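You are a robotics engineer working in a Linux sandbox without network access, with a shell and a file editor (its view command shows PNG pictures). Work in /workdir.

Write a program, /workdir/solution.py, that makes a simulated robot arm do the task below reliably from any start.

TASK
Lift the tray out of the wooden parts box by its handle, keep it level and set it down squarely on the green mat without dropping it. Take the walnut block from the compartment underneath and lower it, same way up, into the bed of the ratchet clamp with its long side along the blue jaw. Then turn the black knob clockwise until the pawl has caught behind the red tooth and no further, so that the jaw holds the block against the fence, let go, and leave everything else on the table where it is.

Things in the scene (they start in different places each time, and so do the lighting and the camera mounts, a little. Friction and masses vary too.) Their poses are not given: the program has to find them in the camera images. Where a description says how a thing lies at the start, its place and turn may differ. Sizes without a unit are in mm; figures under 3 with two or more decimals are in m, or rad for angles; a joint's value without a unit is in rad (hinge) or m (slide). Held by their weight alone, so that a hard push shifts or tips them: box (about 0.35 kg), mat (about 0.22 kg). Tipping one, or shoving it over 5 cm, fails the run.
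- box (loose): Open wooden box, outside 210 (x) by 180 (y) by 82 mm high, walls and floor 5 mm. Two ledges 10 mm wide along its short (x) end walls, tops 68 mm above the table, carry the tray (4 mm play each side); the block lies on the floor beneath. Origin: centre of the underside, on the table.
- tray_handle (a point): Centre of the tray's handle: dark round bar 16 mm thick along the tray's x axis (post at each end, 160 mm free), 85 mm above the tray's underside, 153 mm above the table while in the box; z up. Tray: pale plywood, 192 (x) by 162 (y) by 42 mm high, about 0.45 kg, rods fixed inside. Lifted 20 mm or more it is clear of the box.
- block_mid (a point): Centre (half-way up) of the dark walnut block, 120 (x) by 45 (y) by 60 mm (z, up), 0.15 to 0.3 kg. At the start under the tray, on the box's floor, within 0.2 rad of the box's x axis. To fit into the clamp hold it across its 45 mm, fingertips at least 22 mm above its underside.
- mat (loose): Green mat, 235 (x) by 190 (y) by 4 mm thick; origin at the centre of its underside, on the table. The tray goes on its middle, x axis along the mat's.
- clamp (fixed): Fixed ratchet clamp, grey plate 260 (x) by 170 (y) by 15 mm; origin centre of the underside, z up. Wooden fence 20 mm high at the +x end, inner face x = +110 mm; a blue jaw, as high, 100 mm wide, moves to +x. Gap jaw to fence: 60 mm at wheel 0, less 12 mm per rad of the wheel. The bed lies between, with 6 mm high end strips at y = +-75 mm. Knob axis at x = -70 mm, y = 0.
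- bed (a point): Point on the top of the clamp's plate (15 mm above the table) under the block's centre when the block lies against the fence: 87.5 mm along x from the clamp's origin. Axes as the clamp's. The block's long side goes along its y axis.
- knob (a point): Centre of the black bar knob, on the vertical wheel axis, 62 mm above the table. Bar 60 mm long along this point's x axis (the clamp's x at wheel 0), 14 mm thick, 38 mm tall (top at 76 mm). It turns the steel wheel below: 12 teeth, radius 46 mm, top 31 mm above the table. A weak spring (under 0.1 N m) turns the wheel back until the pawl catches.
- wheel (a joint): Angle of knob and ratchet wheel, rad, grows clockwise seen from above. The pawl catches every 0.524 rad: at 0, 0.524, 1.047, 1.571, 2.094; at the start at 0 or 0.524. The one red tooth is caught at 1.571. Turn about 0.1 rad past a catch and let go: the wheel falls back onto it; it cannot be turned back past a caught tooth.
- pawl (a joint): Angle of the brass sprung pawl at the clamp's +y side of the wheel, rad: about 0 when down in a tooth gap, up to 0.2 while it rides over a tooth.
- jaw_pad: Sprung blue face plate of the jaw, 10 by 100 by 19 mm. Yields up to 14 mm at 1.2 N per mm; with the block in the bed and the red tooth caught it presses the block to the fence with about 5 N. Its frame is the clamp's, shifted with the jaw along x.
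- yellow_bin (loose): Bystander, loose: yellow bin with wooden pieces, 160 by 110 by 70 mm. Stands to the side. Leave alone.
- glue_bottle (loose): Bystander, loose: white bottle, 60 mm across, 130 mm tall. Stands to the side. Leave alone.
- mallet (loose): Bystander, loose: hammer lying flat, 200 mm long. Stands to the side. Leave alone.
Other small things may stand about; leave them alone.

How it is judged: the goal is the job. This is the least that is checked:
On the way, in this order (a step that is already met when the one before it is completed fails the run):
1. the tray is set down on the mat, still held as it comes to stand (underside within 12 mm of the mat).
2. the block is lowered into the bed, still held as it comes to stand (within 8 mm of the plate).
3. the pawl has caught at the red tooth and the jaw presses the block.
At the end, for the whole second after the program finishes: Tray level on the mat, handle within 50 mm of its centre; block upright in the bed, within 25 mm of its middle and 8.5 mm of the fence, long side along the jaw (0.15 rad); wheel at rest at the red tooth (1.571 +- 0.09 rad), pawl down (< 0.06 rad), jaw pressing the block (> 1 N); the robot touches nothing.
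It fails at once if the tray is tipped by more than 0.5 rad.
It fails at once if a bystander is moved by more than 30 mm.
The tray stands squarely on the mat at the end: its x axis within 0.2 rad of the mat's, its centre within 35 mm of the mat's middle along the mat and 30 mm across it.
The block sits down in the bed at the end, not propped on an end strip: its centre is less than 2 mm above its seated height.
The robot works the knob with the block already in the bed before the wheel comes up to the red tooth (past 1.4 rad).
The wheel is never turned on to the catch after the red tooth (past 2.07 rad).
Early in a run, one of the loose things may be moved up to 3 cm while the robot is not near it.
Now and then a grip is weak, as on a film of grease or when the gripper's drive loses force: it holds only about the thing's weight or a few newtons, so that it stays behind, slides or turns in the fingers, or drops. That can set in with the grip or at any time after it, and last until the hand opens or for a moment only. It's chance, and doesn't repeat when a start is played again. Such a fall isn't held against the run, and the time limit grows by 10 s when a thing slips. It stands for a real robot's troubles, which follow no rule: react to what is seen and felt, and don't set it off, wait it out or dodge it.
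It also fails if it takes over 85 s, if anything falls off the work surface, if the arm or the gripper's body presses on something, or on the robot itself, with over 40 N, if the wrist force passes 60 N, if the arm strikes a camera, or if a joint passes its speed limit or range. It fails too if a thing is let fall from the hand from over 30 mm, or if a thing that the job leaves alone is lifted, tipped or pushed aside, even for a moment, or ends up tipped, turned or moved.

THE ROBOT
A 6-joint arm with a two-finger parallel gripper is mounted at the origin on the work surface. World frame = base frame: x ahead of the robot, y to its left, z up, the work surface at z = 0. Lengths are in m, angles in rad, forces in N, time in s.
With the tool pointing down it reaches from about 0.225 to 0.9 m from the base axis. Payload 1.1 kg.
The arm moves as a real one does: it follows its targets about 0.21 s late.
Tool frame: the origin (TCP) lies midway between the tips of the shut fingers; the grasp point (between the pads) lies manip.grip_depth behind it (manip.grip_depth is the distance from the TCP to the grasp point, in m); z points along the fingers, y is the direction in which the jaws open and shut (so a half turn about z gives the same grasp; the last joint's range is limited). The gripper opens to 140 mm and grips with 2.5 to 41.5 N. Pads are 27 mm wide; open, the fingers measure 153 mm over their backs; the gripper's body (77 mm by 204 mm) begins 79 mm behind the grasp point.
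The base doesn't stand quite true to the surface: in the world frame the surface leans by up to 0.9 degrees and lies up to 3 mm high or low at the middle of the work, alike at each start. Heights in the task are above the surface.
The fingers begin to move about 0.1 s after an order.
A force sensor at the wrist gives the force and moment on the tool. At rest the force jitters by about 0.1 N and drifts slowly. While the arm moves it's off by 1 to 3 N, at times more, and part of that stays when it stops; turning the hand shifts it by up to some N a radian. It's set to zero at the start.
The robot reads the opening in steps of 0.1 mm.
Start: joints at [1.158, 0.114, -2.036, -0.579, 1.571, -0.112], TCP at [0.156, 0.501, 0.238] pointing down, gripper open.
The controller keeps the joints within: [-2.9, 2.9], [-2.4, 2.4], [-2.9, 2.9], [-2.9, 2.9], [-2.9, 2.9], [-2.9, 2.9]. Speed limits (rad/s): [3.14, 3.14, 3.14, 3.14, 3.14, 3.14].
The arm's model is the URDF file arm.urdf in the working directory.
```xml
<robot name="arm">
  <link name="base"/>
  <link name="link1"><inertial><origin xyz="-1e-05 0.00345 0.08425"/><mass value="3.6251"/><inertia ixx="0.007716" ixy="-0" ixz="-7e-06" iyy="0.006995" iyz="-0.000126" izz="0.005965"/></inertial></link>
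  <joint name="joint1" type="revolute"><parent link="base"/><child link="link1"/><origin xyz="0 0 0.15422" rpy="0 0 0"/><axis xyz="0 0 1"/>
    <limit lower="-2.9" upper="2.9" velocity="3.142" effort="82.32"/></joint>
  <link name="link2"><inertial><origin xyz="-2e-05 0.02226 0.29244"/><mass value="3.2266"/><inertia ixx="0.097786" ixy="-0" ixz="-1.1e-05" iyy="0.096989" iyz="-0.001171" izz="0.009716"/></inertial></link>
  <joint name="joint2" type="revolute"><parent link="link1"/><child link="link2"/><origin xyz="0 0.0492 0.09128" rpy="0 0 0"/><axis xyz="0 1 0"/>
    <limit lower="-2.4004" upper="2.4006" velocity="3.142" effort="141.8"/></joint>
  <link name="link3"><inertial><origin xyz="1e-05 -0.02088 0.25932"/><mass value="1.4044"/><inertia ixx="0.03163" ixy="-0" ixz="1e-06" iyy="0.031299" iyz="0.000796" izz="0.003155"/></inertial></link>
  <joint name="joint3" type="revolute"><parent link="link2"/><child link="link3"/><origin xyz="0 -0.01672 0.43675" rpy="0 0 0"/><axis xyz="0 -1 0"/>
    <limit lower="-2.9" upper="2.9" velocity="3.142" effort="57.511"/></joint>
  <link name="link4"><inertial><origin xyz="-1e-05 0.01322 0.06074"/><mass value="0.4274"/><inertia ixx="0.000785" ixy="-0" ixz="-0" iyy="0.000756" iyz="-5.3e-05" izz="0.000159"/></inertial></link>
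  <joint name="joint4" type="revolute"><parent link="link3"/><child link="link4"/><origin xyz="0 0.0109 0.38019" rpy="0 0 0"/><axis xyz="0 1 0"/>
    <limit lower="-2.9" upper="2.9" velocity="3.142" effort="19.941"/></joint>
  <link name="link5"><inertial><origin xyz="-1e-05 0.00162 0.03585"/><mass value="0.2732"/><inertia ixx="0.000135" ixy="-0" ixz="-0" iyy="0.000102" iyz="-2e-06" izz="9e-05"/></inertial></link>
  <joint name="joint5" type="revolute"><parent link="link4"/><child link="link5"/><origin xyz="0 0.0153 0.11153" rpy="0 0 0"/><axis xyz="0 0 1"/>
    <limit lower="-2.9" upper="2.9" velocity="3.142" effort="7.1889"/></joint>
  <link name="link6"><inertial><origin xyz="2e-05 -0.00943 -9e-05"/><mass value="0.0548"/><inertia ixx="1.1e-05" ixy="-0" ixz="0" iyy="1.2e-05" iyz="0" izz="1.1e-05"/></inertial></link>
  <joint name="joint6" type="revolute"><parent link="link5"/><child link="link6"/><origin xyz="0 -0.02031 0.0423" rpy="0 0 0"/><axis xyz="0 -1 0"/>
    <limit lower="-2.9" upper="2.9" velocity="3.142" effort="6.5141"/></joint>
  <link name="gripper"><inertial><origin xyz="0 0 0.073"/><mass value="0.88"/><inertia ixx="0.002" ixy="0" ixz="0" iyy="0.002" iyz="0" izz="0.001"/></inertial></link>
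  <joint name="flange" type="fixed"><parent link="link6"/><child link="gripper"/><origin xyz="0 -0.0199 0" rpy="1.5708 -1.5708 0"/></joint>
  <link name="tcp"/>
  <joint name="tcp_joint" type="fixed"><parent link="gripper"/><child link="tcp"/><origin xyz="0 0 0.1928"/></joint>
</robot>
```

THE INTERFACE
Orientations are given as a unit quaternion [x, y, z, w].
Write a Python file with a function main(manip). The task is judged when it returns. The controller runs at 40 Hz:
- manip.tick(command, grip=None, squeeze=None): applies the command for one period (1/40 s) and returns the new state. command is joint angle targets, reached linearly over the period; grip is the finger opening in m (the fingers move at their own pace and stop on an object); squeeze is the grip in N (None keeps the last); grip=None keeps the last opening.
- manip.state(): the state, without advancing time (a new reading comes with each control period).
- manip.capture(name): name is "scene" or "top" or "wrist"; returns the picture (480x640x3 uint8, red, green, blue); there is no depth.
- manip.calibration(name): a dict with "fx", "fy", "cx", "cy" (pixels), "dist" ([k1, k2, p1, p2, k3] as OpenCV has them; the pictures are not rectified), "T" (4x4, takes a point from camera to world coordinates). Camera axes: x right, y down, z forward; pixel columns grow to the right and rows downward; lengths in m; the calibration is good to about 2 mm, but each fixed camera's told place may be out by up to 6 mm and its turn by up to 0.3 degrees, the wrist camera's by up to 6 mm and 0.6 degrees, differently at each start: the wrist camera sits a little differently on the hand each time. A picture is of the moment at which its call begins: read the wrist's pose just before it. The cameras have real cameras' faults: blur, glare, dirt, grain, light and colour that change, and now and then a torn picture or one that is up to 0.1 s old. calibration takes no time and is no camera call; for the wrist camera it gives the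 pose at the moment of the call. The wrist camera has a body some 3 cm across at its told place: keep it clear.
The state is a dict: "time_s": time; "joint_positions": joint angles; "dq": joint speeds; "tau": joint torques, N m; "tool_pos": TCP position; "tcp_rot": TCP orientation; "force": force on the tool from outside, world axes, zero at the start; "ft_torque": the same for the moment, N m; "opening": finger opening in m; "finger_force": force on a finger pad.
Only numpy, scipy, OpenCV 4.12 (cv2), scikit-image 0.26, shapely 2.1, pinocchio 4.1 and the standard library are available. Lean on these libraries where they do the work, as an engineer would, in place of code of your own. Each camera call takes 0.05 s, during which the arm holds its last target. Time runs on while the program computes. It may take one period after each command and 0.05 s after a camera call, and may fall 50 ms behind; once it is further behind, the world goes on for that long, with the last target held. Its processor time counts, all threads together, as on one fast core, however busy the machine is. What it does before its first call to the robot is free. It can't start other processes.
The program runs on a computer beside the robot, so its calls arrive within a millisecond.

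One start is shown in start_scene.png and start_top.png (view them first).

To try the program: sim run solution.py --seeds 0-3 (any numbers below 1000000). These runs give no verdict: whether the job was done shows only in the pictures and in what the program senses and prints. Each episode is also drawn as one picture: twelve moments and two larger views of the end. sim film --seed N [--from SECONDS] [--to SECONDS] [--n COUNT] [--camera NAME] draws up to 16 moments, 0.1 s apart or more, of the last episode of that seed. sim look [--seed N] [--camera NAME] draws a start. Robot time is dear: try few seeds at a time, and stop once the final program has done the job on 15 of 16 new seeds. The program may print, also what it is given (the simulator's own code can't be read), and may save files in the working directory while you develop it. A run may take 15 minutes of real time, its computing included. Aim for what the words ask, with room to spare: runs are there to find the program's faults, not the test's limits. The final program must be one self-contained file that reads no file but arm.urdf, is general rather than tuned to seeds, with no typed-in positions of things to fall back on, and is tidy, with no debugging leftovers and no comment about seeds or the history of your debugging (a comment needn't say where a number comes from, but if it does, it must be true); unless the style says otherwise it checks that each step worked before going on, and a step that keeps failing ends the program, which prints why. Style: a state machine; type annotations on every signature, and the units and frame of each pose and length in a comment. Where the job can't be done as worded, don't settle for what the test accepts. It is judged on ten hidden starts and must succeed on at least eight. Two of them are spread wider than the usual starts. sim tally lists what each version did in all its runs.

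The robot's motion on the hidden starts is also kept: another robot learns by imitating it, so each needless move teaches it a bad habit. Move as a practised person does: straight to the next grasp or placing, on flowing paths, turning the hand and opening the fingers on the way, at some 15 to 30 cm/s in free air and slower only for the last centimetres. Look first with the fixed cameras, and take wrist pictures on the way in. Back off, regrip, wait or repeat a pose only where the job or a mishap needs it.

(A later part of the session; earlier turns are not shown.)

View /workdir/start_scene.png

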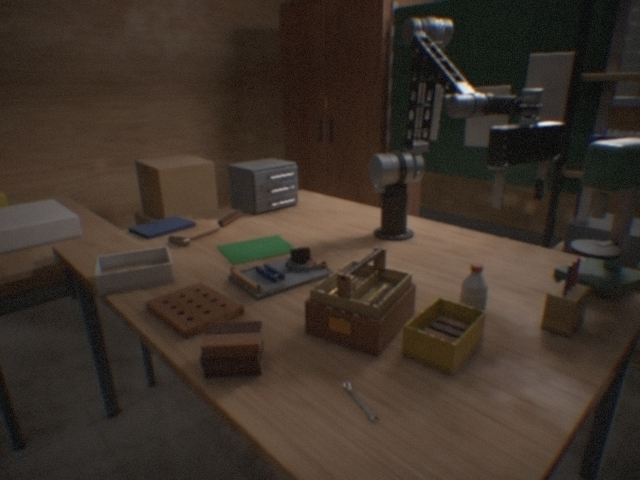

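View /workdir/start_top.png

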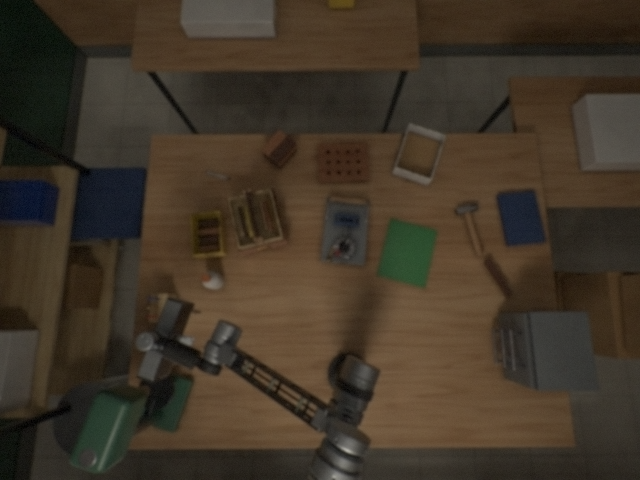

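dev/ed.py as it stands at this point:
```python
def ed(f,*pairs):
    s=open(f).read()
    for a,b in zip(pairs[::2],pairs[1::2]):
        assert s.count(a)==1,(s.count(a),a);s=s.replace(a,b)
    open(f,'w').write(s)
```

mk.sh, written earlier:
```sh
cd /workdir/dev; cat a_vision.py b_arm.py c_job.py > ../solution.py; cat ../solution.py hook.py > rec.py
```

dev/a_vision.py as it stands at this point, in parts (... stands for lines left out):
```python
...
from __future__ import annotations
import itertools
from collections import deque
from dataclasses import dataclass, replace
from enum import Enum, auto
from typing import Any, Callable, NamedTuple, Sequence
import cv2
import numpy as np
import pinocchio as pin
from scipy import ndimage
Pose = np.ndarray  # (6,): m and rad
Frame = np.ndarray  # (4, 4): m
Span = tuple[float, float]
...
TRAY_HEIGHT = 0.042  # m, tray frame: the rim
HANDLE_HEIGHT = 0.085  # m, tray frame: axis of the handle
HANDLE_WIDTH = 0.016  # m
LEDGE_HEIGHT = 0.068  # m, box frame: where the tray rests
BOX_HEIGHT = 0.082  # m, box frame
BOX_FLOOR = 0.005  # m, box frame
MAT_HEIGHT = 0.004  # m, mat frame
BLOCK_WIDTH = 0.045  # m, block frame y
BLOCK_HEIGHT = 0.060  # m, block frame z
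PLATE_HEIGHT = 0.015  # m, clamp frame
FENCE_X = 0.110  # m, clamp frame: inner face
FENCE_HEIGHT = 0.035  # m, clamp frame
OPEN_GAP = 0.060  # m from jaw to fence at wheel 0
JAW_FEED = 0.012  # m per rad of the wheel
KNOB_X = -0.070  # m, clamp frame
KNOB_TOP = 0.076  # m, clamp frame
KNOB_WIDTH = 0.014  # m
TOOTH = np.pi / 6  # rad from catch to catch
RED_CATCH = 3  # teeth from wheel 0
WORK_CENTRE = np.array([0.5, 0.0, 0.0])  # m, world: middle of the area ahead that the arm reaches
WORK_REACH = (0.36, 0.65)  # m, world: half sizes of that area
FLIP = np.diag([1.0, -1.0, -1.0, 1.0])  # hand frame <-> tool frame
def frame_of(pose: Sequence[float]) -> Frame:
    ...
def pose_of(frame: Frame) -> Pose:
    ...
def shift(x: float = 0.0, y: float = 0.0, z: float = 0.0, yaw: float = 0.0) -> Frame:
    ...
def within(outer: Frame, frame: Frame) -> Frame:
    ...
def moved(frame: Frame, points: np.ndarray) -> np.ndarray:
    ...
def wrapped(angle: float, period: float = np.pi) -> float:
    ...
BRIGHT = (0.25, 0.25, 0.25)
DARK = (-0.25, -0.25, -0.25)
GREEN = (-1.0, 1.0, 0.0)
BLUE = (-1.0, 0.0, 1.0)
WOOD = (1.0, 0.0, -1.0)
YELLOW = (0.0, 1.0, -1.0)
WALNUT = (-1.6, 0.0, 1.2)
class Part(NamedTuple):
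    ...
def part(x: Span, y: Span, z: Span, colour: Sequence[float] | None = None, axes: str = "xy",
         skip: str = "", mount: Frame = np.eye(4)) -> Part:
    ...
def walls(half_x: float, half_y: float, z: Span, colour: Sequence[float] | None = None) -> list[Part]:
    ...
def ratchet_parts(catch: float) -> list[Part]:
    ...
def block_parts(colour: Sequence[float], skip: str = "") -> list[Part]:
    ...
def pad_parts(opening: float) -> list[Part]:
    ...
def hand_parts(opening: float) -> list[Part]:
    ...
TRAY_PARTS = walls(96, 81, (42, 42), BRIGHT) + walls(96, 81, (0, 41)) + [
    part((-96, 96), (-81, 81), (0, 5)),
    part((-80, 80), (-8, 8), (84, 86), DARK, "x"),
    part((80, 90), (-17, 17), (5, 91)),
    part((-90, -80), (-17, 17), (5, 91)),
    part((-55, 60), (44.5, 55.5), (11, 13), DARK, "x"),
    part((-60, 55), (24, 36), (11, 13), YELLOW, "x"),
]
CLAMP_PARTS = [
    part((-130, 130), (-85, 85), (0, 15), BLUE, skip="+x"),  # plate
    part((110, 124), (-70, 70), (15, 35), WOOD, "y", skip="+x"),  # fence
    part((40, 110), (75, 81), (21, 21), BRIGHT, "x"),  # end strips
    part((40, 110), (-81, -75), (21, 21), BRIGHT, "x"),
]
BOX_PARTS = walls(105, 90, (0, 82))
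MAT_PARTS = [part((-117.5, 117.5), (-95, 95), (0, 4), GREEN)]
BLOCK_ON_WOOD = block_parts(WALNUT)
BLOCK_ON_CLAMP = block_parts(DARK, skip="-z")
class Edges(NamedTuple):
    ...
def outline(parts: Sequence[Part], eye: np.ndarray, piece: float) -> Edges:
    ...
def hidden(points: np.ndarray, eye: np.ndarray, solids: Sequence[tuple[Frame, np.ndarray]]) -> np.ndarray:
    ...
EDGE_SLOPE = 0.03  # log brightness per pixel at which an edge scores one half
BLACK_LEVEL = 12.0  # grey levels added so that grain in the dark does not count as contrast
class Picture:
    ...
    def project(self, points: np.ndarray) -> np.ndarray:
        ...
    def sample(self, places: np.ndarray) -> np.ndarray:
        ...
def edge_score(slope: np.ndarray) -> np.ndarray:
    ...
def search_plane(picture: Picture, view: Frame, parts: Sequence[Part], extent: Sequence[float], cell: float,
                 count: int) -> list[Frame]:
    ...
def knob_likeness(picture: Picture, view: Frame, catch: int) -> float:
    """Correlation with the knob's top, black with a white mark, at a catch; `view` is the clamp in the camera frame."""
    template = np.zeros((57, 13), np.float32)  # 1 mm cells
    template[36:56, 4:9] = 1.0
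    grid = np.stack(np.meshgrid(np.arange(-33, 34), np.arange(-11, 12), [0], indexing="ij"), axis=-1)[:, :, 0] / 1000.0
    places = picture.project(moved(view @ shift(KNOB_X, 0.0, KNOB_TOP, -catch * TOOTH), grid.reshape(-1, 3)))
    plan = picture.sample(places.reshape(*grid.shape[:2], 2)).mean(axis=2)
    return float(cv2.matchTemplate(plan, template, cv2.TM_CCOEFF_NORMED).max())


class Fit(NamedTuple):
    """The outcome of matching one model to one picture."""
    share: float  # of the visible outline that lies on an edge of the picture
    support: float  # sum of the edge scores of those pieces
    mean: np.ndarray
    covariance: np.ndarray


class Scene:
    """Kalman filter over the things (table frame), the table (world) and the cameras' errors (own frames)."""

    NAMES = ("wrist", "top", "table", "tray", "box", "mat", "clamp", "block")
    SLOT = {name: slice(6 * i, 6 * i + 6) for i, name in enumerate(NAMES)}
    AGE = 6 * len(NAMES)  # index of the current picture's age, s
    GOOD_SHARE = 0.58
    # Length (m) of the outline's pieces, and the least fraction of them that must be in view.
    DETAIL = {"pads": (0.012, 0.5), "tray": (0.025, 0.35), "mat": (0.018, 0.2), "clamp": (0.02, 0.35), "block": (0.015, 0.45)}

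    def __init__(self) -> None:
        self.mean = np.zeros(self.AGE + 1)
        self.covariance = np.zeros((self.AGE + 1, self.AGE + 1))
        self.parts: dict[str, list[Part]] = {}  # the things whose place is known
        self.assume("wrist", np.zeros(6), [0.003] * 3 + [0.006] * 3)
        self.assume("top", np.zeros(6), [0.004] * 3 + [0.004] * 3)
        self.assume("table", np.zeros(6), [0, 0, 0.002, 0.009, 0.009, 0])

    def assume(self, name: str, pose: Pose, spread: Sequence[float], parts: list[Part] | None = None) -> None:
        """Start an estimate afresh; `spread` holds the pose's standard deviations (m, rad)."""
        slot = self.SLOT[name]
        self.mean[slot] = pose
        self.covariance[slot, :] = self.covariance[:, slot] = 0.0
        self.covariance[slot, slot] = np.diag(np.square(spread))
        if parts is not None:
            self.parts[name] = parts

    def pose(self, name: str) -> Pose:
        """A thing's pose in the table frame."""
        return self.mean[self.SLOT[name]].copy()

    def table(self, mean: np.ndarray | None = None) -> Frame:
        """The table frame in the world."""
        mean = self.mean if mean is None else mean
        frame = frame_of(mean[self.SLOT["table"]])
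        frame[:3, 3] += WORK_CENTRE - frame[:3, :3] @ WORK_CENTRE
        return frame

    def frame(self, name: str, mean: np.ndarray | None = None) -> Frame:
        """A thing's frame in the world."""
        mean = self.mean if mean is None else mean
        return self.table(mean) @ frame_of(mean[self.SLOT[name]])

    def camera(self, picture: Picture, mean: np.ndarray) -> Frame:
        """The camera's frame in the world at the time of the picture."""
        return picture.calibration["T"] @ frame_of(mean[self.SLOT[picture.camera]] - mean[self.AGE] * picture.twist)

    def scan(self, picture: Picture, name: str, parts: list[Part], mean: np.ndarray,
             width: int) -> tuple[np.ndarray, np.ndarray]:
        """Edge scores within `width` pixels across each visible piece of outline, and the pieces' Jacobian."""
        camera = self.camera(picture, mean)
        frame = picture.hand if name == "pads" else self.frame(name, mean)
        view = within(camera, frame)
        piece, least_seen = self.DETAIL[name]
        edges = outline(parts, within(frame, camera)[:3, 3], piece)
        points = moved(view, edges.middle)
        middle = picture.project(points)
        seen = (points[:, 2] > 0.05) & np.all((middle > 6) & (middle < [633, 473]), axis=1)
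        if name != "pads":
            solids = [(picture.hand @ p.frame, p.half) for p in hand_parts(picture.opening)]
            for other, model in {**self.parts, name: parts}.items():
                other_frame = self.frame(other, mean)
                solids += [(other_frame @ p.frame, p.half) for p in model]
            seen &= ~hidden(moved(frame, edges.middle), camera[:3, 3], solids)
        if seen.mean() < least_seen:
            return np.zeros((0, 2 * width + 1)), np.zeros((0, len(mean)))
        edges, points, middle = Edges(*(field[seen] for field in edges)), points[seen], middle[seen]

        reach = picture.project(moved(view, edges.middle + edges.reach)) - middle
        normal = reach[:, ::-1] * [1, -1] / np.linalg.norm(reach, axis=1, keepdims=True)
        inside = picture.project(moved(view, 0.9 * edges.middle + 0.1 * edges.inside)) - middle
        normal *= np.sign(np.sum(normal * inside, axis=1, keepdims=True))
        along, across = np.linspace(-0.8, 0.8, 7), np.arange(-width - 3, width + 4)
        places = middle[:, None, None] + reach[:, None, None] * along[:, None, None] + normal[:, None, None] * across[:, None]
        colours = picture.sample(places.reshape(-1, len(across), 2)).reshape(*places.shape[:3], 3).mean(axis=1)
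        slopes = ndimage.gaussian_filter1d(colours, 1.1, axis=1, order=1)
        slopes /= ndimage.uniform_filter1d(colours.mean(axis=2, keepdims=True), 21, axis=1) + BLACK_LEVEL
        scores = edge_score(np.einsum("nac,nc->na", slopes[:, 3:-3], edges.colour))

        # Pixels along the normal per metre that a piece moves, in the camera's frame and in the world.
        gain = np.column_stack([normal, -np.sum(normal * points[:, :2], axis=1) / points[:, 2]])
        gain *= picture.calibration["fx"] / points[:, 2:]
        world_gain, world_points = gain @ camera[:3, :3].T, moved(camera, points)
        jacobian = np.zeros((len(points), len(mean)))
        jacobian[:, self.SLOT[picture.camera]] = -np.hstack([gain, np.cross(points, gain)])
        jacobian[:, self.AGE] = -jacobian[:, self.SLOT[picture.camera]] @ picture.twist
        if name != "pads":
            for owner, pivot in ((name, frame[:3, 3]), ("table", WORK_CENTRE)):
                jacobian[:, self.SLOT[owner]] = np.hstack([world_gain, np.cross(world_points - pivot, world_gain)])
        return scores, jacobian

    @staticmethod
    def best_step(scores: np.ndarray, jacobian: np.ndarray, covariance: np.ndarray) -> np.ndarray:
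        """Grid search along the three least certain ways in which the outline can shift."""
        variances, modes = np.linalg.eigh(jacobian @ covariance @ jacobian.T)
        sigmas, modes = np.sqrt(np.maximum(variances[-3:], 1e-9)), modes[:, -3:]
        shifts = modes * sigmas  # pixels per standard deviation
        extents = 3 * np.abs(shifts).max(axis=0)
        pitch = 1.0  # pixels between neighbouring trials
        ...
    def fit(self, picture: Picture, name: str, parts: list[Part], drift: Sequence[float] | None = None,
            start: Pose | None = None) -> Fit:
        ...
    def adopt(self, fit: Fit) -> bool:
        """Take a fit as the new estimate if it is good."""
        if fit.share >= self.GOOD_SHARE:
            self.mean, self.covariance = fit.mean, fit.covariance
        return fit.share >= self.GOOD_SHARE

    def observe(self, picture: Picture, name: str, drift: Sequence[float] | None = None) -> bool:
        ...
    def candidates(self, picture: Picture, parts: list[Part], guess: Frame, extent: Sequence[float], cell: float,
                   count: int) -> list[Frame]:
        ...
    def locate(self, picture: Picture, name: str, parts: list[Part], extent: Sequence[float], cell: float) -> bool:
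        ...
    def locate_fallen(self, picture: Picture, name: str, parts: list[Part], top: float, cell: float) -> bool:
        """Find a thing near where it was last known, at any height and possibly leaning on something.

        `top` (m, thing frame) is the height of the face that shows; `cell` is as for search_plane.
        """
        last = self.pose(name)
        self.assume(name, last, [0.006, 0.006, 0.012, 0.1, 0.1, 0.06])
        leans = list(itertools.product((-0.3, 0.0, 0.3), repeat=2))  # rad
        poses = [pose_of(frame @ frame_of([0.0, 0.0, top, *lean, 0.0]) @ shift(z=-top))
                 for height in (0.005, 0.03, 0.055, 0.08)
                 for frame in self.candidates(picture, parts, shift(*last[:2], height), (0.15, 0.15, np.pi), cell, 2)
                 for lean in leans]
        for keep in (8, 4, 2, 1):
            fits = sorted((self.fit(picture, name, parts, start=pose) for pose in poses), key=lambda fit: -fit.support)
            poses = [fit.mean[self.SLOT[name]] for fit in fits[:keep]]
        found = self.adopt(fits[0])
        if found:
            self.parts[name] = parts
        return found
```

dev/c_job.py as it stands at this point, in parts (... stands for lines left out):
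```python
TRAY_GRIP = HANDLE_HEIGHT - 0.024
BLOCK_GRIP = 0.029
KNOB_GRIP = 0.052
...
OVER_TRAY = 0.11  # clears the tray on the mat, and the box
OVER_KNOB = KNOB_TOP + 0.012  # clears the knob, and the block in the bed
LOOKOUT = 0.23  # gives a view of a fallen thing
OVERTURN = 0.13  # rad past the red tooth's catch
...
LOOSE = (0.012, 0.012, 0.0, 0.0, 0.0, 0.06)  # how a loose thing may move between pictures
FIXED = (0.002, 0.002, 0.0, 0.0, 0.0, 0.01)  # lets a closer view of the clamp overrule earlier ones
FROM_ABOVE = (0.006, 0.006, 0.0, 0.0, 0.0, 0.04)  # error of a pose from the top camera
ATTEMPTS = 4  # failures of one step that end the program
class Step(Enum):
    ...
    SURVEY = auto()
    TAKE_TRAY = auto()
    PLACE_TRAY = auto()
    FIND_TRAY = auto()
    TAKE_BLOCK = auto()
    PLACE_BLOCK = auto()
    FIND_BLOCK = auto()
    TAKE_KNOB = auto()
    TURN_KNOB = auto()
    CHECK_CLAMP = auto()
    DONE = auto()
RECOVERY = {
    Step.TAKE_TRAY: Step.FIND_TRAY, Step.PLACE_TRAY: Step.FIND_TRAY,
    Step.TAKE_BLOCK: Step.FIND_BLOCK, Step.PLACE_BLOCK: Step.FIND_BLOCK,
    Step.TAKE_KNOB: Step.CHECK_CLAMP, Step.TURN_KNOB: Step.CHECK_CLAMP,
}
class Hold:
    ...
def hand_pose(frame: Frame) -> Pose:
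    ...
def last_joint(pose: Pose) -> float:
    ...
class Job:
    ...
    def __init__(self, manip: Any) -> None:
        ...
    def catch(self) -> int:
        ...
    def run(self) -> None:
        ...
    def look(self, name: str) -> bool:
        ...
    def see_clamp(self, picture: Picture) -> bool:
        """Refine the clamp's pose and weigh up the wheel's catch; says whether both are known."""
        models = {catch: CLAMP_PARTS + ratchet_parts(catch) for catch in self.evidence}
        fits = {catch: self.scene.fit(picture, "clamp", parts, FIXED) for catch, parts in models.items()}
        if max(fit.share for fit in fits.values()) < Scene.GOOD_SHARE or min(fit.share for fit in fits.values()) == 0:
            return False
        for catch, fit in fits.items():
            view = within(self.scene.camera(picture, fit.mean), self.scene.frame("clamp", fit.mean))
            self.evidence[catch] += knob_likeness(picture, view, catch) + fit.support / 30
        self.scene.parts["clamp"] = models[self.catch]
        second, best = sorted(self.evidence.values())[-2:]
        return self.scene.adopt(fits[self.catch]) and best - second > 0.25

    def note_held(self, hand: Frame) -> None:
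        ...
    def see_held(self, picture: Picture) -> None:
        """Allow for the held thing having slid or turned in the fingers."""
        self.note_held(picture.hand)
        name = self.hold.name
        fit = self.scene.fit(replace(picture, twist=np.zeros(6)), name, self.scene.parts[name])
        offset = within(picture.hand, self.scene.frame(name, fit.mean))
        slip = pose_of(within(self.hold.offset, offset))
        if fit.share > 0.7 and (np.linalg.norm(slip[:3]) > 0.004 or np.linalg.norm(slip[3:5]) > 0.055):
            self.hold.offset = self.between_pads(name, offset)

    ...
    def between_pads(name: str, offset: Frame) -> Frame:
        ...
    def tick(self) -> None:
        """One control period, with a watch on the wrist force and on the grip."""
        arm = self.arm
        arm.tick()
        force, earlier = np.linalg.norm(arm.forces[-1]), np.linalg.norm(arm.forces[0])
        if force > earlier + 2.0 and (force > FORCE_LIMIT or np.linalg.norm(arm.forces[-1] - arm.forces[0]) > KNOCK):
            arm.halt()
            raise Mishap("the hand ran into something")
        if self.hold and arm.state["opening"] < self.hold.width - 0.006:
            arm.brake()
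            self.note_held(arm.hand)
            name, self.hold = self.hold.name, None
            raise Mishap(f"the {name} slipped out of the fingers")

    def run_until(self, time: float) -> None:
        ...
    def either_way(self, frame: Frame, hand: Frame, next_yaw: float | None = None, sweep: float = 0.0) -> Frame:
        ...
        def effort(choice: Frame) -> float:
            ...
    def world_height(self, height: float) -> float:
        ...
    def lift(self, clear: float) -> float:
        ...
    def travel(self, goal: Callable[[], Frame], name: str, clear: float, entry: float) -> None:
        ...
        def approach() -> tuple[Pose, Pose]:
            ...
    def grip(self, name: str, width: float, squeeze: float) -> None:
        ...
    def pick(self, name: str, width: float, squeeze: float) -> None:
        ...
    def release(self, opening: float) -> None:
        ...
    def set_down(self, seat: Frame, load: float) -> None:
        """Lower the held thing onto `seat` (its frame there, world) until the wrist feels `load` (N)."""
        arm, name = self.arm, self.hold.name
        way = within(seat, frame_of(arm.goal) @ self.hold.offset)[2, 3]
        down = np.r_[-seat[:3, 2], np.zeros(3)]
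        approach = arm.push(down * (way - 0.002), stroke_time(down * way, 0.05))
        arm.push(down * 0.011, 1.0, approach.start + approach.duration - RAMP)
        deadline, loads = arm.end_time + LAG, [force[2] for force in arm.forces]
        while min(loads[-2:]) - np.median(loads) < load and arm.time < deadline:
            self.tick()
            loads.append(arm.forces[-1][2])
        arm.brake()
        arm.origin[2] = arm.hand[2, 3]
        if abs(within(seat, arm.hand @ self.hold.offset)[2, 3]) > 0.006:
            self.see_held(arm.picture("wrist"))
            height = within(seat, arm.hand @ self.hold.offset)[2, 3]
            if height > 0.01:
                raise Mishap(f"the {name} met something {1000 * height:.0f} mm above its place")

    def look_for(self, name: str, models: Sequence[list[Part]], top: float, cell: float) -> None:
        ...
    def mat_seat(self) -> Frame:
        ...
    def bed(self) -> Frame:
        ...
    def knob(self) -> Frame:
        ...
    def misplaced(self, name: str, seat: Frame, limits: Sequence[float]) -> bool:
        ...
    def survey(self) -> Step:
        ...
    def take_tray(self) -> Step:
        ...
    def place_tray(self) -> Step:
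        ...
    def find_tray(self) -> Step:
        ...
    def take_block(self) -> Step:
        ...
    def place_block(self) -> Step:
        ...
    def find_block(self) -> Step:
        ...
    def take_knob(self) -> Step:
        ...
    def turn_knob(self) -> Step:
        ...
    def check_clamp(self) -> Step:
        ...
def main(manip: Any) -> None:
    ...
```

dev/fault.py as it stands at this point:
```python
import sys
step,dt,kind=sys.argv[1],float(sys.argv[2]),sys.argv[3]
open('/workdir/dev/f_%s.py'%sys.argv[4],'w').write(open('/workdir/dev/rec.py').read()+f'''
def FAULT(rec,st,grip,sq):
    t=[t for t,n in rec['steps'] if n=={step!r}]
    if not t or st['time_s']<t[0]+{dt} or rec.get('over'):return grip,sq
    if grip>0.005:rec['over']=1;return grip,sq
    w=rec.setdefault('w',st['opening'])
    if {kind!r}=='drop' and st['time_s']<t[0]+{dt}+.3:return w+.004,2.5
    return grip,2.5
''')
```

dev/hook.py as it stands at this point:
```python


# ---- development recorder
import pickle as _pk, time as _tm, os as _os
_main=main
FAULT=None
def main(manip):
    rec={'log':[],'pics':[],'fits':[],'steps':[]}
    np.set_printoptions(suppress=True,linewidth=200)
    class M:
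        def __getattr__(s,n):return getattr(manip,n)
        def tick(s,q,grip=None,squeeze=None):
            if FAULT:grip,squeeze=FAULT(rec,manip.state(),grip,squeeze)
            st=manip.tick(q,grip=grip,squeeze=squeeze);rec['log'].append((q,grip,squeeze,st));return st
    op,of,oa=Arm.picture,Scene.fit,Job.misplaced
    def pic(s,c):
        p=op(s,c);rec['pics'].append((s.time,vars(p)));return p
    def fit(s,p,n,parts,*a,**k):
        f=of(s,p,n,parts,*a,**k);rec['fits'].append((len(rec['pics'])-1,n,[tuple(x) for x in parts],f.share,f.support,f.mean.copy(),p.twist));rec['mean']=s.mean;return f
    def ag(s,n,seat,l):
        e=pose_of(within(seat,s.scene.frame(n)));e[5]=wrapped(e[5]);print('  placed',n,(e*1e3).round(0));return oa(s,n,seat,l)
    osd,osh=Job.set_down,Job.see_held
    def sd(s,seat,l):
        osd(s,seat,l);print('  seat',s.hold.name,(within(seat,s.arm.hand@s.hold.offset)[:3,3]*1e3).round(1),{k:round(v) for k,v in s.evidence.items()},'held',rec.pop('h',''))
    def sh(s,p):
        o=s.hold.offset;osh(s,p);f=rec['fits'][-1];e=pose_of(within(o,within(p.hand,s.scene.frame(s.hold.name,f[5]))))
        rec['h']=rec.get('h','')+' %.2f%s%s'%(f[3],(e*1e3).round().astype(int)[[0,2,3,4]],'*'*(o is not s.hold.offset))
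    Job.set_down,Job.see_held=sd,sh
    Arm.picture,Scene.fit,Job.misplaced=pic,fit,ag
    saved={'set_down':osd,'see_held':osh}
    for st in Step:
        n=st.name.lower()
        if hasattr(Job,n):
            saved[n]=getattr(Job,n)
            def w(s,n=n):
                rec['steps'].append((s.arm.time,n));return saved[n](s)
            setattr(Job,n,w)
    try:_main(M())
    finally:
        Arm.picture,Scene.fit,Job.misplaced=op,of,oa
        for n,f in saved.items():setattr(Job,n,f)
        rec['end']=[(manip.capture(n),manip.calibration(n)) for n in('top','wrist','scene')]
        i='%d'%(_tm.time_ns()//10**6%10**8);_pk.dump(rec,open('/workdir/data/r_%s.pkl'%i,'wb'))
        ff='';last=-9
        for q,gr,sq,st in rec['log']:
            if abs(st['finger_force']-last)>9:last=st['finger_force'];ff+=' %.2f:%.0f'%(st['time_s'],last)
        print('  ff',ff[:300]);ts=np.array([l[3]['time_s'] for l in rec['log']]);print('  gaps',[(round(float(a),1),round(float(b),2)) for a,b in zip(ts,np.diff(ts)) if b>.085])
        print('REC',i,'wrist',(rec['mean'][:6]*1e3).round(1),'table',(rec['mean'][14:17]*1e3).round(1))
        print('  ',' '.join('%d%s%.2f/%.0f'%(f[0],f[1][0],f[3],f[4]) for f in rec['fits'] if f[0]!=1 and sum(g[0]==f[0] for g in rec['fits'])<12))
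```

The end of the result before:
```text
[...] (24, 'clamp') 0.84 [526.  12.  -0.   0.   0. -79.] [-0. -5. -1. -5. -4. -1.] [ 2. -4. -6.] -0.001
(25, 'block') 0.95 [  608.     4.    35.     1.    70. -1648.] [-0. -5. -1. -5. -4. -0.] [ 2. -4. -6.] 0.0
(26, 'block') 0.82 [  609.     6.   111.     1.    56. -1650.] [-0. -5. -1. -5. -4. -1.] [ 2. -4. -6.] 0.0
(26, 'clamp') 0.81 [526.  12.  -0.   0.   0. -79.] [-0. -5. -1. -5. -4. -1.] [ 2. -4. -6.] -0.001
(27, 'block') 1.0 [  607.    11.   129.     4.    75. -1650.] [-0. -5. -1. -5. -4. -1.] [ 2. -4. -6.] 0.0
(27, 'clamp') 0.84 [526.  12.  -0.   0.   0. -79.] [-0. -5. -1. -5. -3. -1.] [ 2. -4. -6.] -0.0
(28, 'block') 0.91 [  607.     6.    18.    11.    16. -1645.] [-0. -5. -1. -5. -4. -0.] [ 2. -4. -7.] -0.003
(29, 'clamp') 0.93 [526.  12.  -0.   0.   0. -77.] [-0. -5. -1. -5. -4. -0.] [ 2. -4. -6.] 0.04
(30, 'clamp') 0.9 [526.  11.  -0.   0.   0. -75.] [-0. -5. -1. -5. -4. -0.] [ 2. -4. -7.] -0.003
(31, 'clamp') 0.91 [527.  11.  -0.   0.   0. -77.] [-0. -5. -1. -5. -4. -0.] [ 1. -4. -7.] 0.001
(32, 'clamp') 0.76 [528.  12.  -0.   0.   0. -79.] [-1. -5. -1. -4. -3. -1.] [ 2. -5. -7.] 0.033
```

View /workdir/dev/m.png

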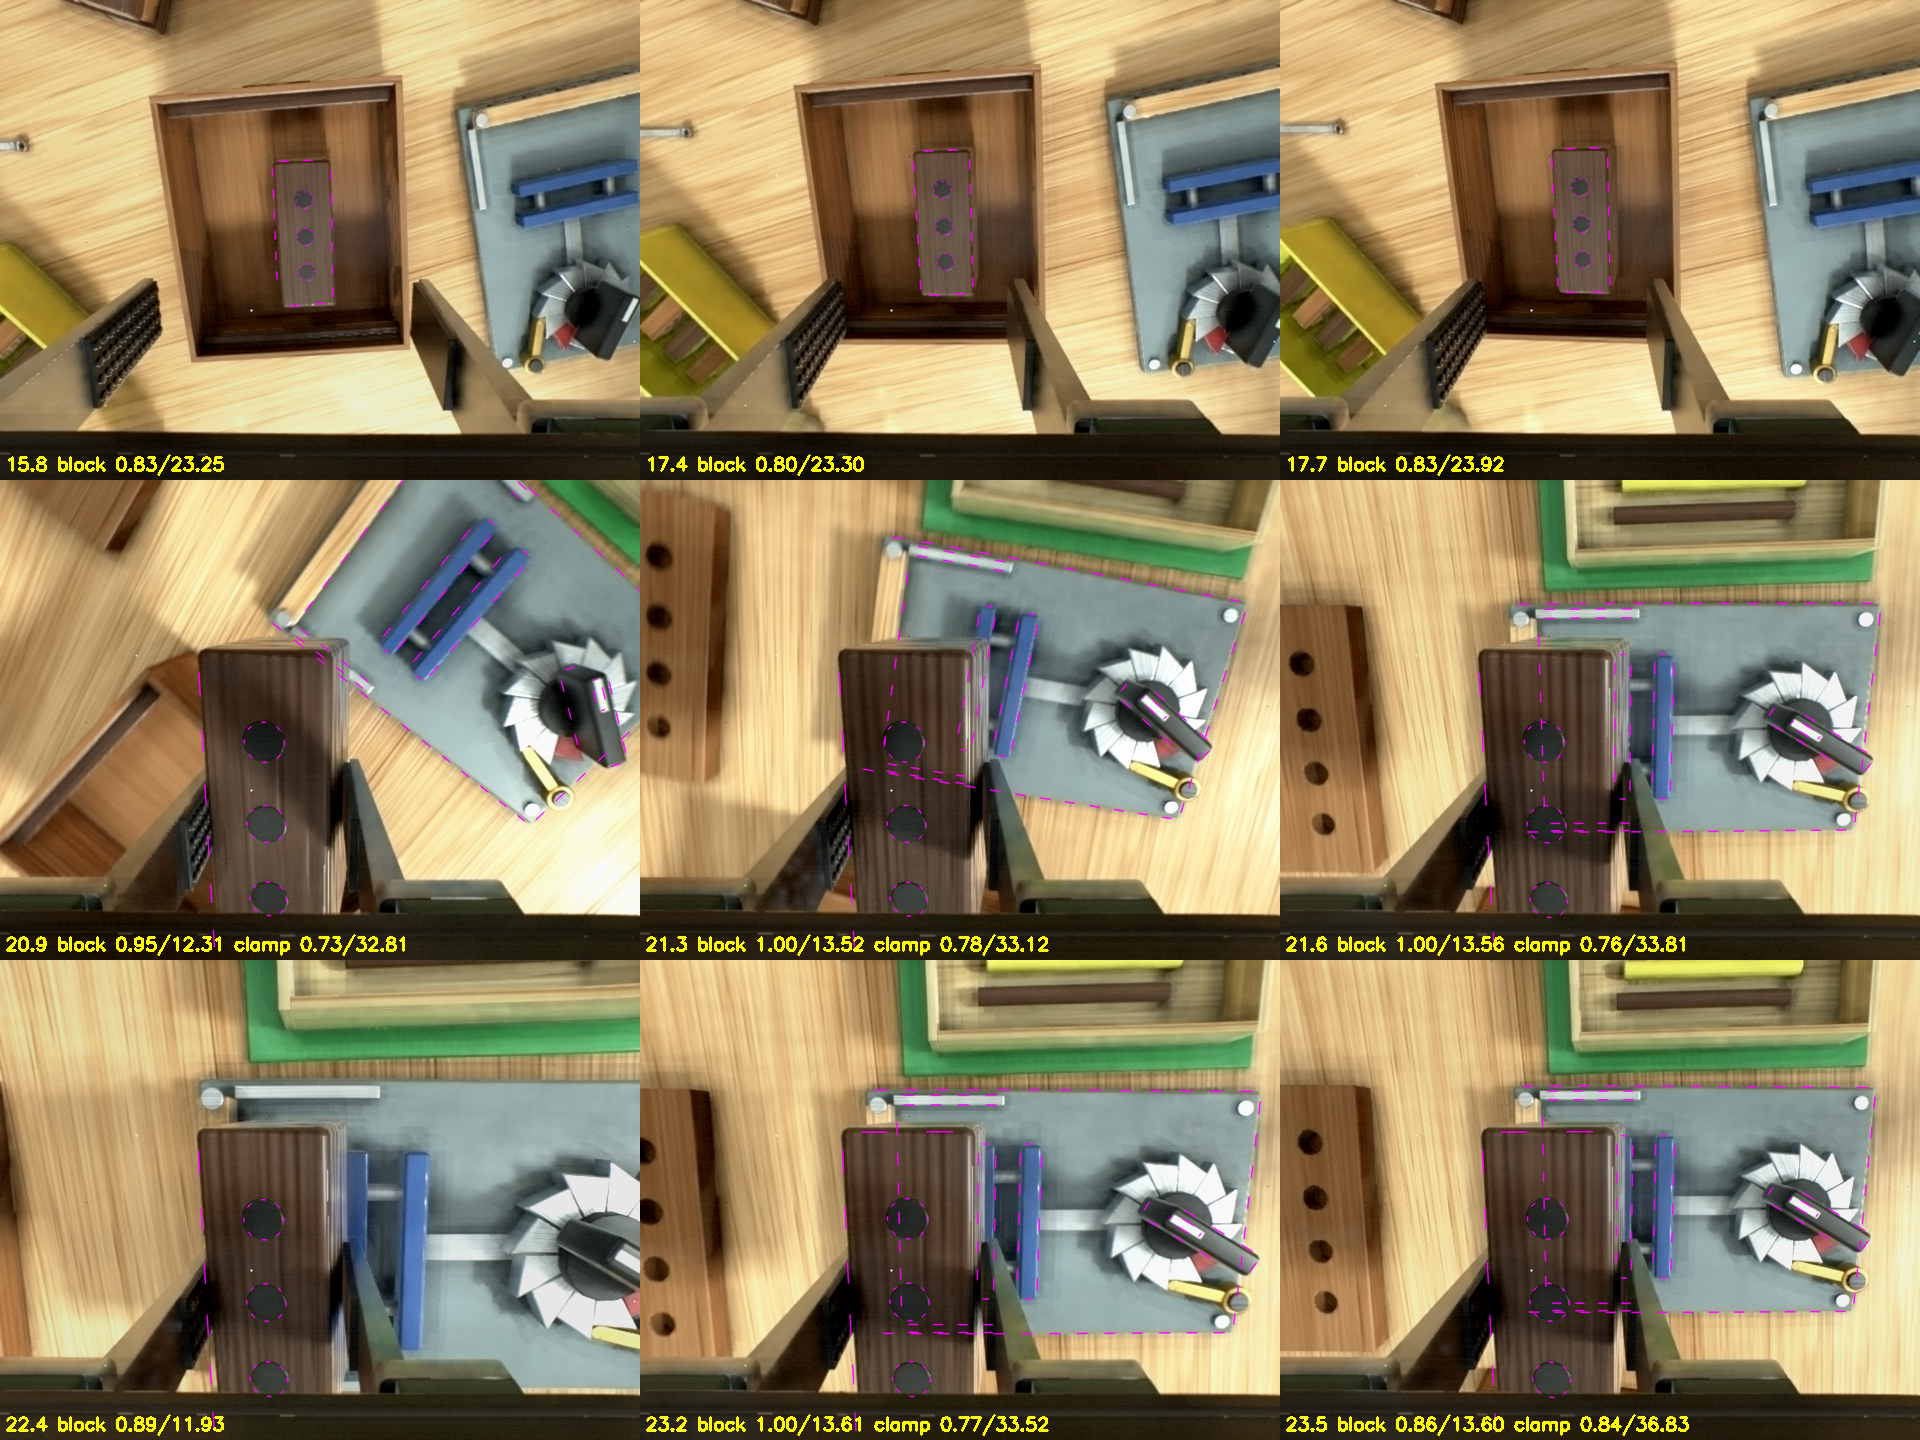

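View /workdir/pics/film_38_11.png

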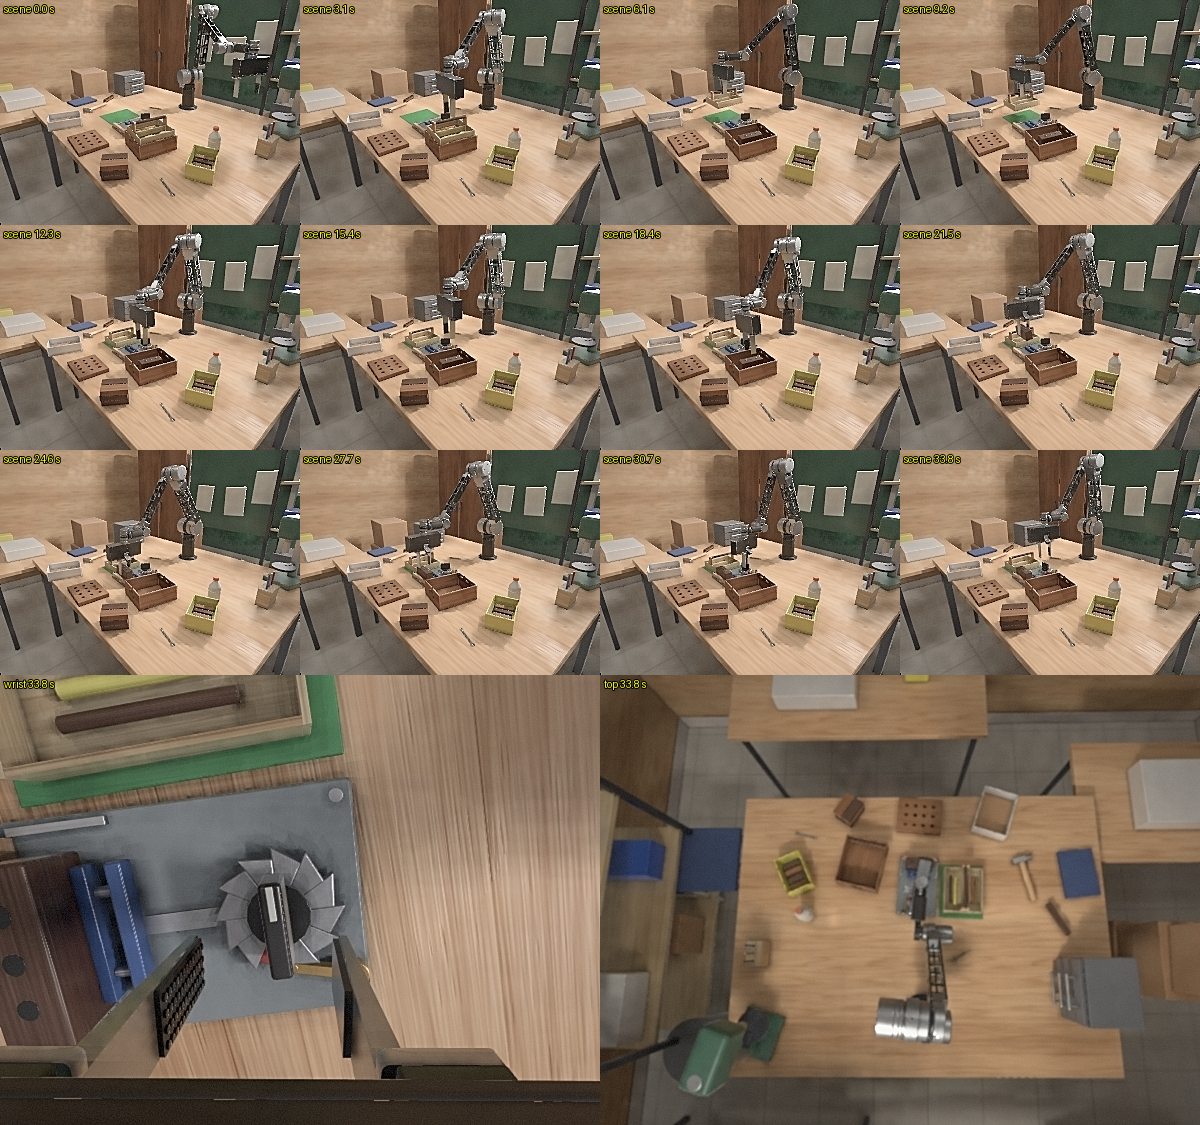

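```bash
cd /workdir/dev; python - <<'E'
from ed import ed
ed('a_vision.py','''        found = self.adopt(fits[0])
''','''        # A slight lean hardly shows from above, so it is believed only if it explains the picture clearly better.
        level = pose_of(frame_of(poses[0]) @ shift(z=top)) * [1, 1, 1, 0, 0, 1]
        level[2] = max(level[2] - top, 0.002)
        self.assume(name, level, [0.004, 0.004, 0.004, 0.0, 0.0, 0.04])
        level_fit = self.fit(picture, name, parts)
        found = self.adopt(level_fit if level_fit.good and level_fit.support > 0.85 * fits[0].support else fits[0])
''',
'''    covariance: np.ndarray

''','''    covariance: np.ndarray

    @property
    def good(self) -> bool:
        """Whether enough of the model was found to trust the fit."""
        return self.share >= 0.58 and self.support >= 7.0

''','    GOOD_SHARE = 0.58\n','','if fit.share >= self.GOOD_SHARE:','if fit.good:','return fit.share >= self.GOOD_SHARE','return fit.good')
ed('c_job.py','max(fit.share for fit in fits.values()) < Scene.GOOD_SHARE or min(fit.share for fit in fits.values()) == 0','not any(fit.good for fit in fits.values()) or not all(fit.support for fit in fits.values())',
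'''        force, earlier = np.linalg.norm(arm.forces[-1]), np.linalg.norm(arm.forces[0])
        if force > earlier + 2.0 and (force > FORCE_LIMIT or np.linalg.norm(arm.forces[-1] - arm.forces[0]) > KNOCK):
''','''        force, earlier = np.median(list(arm.forces)[-3:], axis=0), arm.forces[0]
        rising = np.linalg.norm(force) > np.linalg.norm(earlier) + 2.0
        if rising and (np.linalg.norm(force) > FORCE_LIMIT or np.linalg.norm(force - earlier) > KNOCK):
''',
'(way - 0.002)','(way - 0.006)','arm.push(down * 0.011, 1.0, approach','arm.push(down * 0.015, 1.2, approach',
'''        fit = self.scene.fit(replace(picture, twist=np.zeros(6)), name, self.scene.parts[name])
        offset = within(picture.hand, self.scene.frame(name, fit.mean))
        slip = pose_of(within(self.hold.offset, offset))
        if fit.share > 0.7 and (np.linalg.norm(slip[:3]) > 0.004 or np.linalg.norm(slip[3:5]) > 0.055):
            self.hold.offset = self.between_pads(name, offset)
''','''        picture = replace(picture, twist=np.zeros(6))  # the thing moves with the camera
        for slide in (0.0, 0.011, 0.022):  # m
            fit = scene.fit(picture, name, scene.parts[name], start=scene.pose(name) - UP * slide)
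            if fit.share > 0.7:
                offset = self.between_pads(name, within(picture.hand, scene.frame(name, fit.mean)))
                slip = pose_of(within(self.hold.offset, offset))
                if np.linalg.norm(slip[:3]) > 0.004 or np.linalg.norm(slip[3:5]) > 0.055:
                    self.hold.offset = offset
                return
''','''        name = self.hold.name
        picture''','''        scene, name = self.scene, self.hold.name
        picture''')
ed('fault.py',"    return grip,2.5","""    if {kind!r}=='slide':return (w+.002,2.5) if st['finger_force']>1 and not rec.get('s') else (rec.setdefault('s',1)*grip,sq)
    if {kind!r}=='loose':return w+.012,2.5
    return grip,2.5""")
ed('hook.py',"        print('  ',' '.join(","        if 0:print('  ',' '.join(")
E
sh mk.sh; python fault.py place_tray 0.75 drop a; python fault.py place_block 1.5 drop b; python fault.py place_block 1.0 slide c; python fault.py turn_knob 0.5 loose d; cd ..
sim run dev/f_a.py --seeds 13-14; sim run dev/f_b.py --seeds 15-17; sim run dev/f_c.py --seeds 18; sim run dev/f_d.py --seeds 19
```

```text
seed 13: ran (29.49 s, 2.24 s of it while the program computed)
  peaks (forces smoothed over 0.04 s; joint_speed as a share of its limit): {'wrist_N': 16.49, 'joint_speed': 0.41}
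  printed:
    6.7 s, PLACE_TRAY: the tray slipped out of the fingers
      seat tray [0.8 0.2 0.9] {0: 0, 1: 0} held  0.88[-1  0  0 -8] 0.80[ -1   0   3 -11] 0.80[ -1   0   4 -13]
      placed tray [ -1.  -1.   7.   2. -10.   5.]
      seat block [ 0.3 -0.8  1.1] {0: 2, 1: 4} held  1.00[ -1   0 -19   5] 1.00[ -1  -1 -13   7] 0.86[  0   0 -22  -9]
      placed block [  2.  -1.   3.   4. -14.   3.]
    Done after 28.0 s.
      ff  5.30:4 5.33:40 6.17:3 11.32:39 14.49:0 17.39:40 22.77:0 25.32:25 27.07:1
      gaps [(7.8, 1.54)]
    REC 19367083 wrist [-1.2 -2.   4.4 -6.2 -5.4 -1.1] table [  2.5 -10.2  -9.8]
seed 14: ran (28.02 s, 1.77 s of it while the program computed)
  peaks (forces smoothed over 0.04 s; joint_speed as a share of its limit): {'wrist_N': 16.29, 'joint_speed': 0.53}
  printed:
    5.9 s, PLACE_TRAY: the tray slipped out of the fingers
      seat tray [0.8 0.6 0.3] {0: 0, 1: 0} held  0.86[-1  0  6 -7] 0.80[-1  0  4 -5] 0.82[-1  0  3 -6]
      placed tray [ -4.  12.   0.   5.  -8. -21.]
      seat block [-0.3 -0.7  1.8] {0: 1, 1: 3} held  0.80[ -4  -2 -58  54]* 0.95[  3   2  -6 -34] 0.95[  2   2  -2 -23]
      placed block [  2.  -4.   1. -34.  23.   3.]
    Done after 26.6 s.
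      ff  4.59:5 4.62:40 5.47:2 10.47:40 13.72:0 16.64:40 20.59:0 23.89:25 25.64:2
      gaps [(7.1, 1.32)]
    REC 19370364 wrist [-0.4 -3.   2.2  0.3  0.8  1.3] table [  2.2  -8.5 -12.6]
seed 13 drawn, picture: /workdir/pics/film_41_13.png
seed 14 drawn, picture: /workdir/pics/film_41_14.png
2 run
seed 15: ran (29.28 s, 1.61 s of it while the program computed)
  peaks (forces smoothed over 0.04 s; joint_speed as a share of its limit): {'wrist_N': 12.4, 'joint_speed': 0.49}
  printed:
      seat tray [ 1.3 -0.4  0.9] {0: 0, 1: 0} held  0.89[ 1  1 -5 -6] 0.93[ 0  1 -6 -4] 0.89[ 1  1 -6 -4]
      placed tray [-5. -6.  7. 62. -3. 10.]
    12.5 s, PLACE_BLOCK: the block slipped out of the fingers
      seat block [-0.2 -0.6  2.5] {0: 5, 1: 2} held  1.00[  1   0 -13  20] 1.00[  1   0 -20  21] 1.00[  1   0 -16  18]
      placed block [ -1.  -0.   6.   9. -27.   3.]
    Done after 27.7 s.
      ff  3.86:4 3.88:40 7.46:0 10.38:40 11.98:2 17.37:40 21.62:0 24.57:25 26.77:1
      gaps [(13.9, 1.06)]
    REC 19428226 wrist [ 5.4 -0.5  5.3  1.7  5.3  0.4] table [ 2.2 -6.8 -9.2]
seed 16: ran (28.62 s, 1.67 s of it while the program computed)
  peaks (forces smoothed over 0.04 s; joint_speed as a share of its limit): {'wrist_N': 14.55, 'joint_speed': 0.43}
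  printed:
      seat tray [ 0.8 -0.4  2. ] {0: 0, 1: 0} held  0.84[  0   1 -16  -6] 0.92[  0   1 -17  -7] 0.94[  0   1 -17 -10]
      placed tray [  2.  -3.   6.  76. -10.  -1.]
    12.8 s, PLACE_BLOCK: the block slipped out of the fingers
      seat block [ 0.2 -1.2  2.4] {0: 3, 1: 1} held  0.33[ -5 -23   4 -72] 0.95[  -3   -2 -105   68]* 0.83[ -2  -1 -80  22] 0.83[ -2  -1 -83  26]
      placed block [ -0.  -0.   1. -28. -26.   5.]
    Done after 27.1 s.
      ff  4.43:4 4.46:40 7.83:0 10.68:40 12.28:2 17.34:39 21.07:0 23.99:25 26.19:1
      gaps [(14.2, 1.06)]
    REC 19429437 wrist [ 1.7 -4.2  3.7  0.3  0.4 -0. ] table [  2.6 -10.1 -10.7]
seed 17: ran (31.27 s, 2.84 s of it while the program computed)
  peaks (forces smoothed over 0.04 s; joint_speed as a share of its limit): {'wrist_N': 15.37, 'joint_speed': 0.46}
  printed:
      seat tray [ 1.1 -0.4  3.3] {0: 0, 1: 0} held  0.98[ 0  0 -9 -4] 0.89[  0  -1 -14  -3] 0.85[  0  -1 -14  -3]
      placed tray [-1.  5.  6. -8. -5. -3.]
    14.3 s, PLACE_BLOCK: the block slipped out of the fingers
      seat block [ 0.  -0.7  0.4] {0: 7, 1: 4} held  0.22[  2 -26  69  -6] 0.91[ -1   7 -19   7]* 1.00[  1   1 -16   0] 1.00[ 0  1 -3  2]
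      placed block [  1.  -1.   3.  11. -33.   2.]
    Done after 29.7 s.
      ff  3.50:10 3.52:40 8.12:0 12.28:40 13.88:2 20.15:40 23.60:0 26.57:25 28.77:1
      gaps [(15.8, 2.25)]
    REC 19432328 wrist [ 1.7  1.5  6.2 -3.5 -0.5 -3.9] table [  2.4  -5.9 -10.4]
seed 15 drawn, picture: /workdir/pics/film_44_15.png
seed 16 drawn, picture: /workdir/pics/film_44_16.png
seed 17 drawn, picture: /workdir/pics/film_44_17.png
3 run
seed 18: stopped at 23.00 s: the force at the wrist passed 60 N (23.0 s, 7.38 s of it while the program computed)
  peaks (forces smoothed over 0.04 s; joint_speed as a share of its limit): {'wrist_N': 61.23, 'joint_speed': 0.34}
  printed:
      seat tray [1.  0.2 0.6] {0: 0, 1: 0} held  0.88[  0   1 -10  -7] 0.86[  0   1 -12  -8] 0.90[  0   1 -12  -9]
      placed tray [  1.   3.   1. -12.  -5.  -8.]
    11.8 s, PLACE_BLOCK: the block slipped out of the fingers
    15.2 s, FIND_BLOCK: the block is not to be seen the right way up
    18.6 s, FIND_BLOCK: the block is not to be seen the right way up
seed 18 drawn, picture: /workdir/pics/film_45_18.png
1 run
seed 19: ran (26.61 s, 1.08 s of it while the program computed)
  peaks (forces smoothed over 0.04 s; joint_speed as a share of its limit): {'wrist_N': 14.04, 'joint_speed': 0.45}
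  printed:
      seat tray [ 0.4 -0.5  3.3] {0: 0, 1: 0} held  0.86[  0   1 -10 -14] 0.96[  0   1 -12 -16] 0.98[  0   1 -12 -16]
      placed tray [  8. -17.   4.  -6. -12.  17.]
      seat block [ 0.2 -0.7  2.2] {0: 2, 1: 4} held  1.00[ -1   0 -23  13] 1.00[ -1  -1 -16  10] 0.95[-1 -1 -7 12]
      placed block [  1.   0.   1.  16. -16.   2.]
    21.1 s, CHECK_CLAMP: the wheel is short of the red tooth
    Done after 25.2 s.
      ff  4.78:4 4.80:40 8.22:0 11.47:40 15.82:0 18.38:25 18.98:2 22.91:25 24.23:1
      gaps [(21.0, 0.13), (21.5, 0.14), (21.9, 0.13)]
    REC 19534209 wrist [ 3.1 -2.5  1.5 -6.8  4.3 -3.9] table [  2.2 -10.6  -9.1]
seed 19 drawn, picture: /workdir/pics/film_46_19.png
1 run
```

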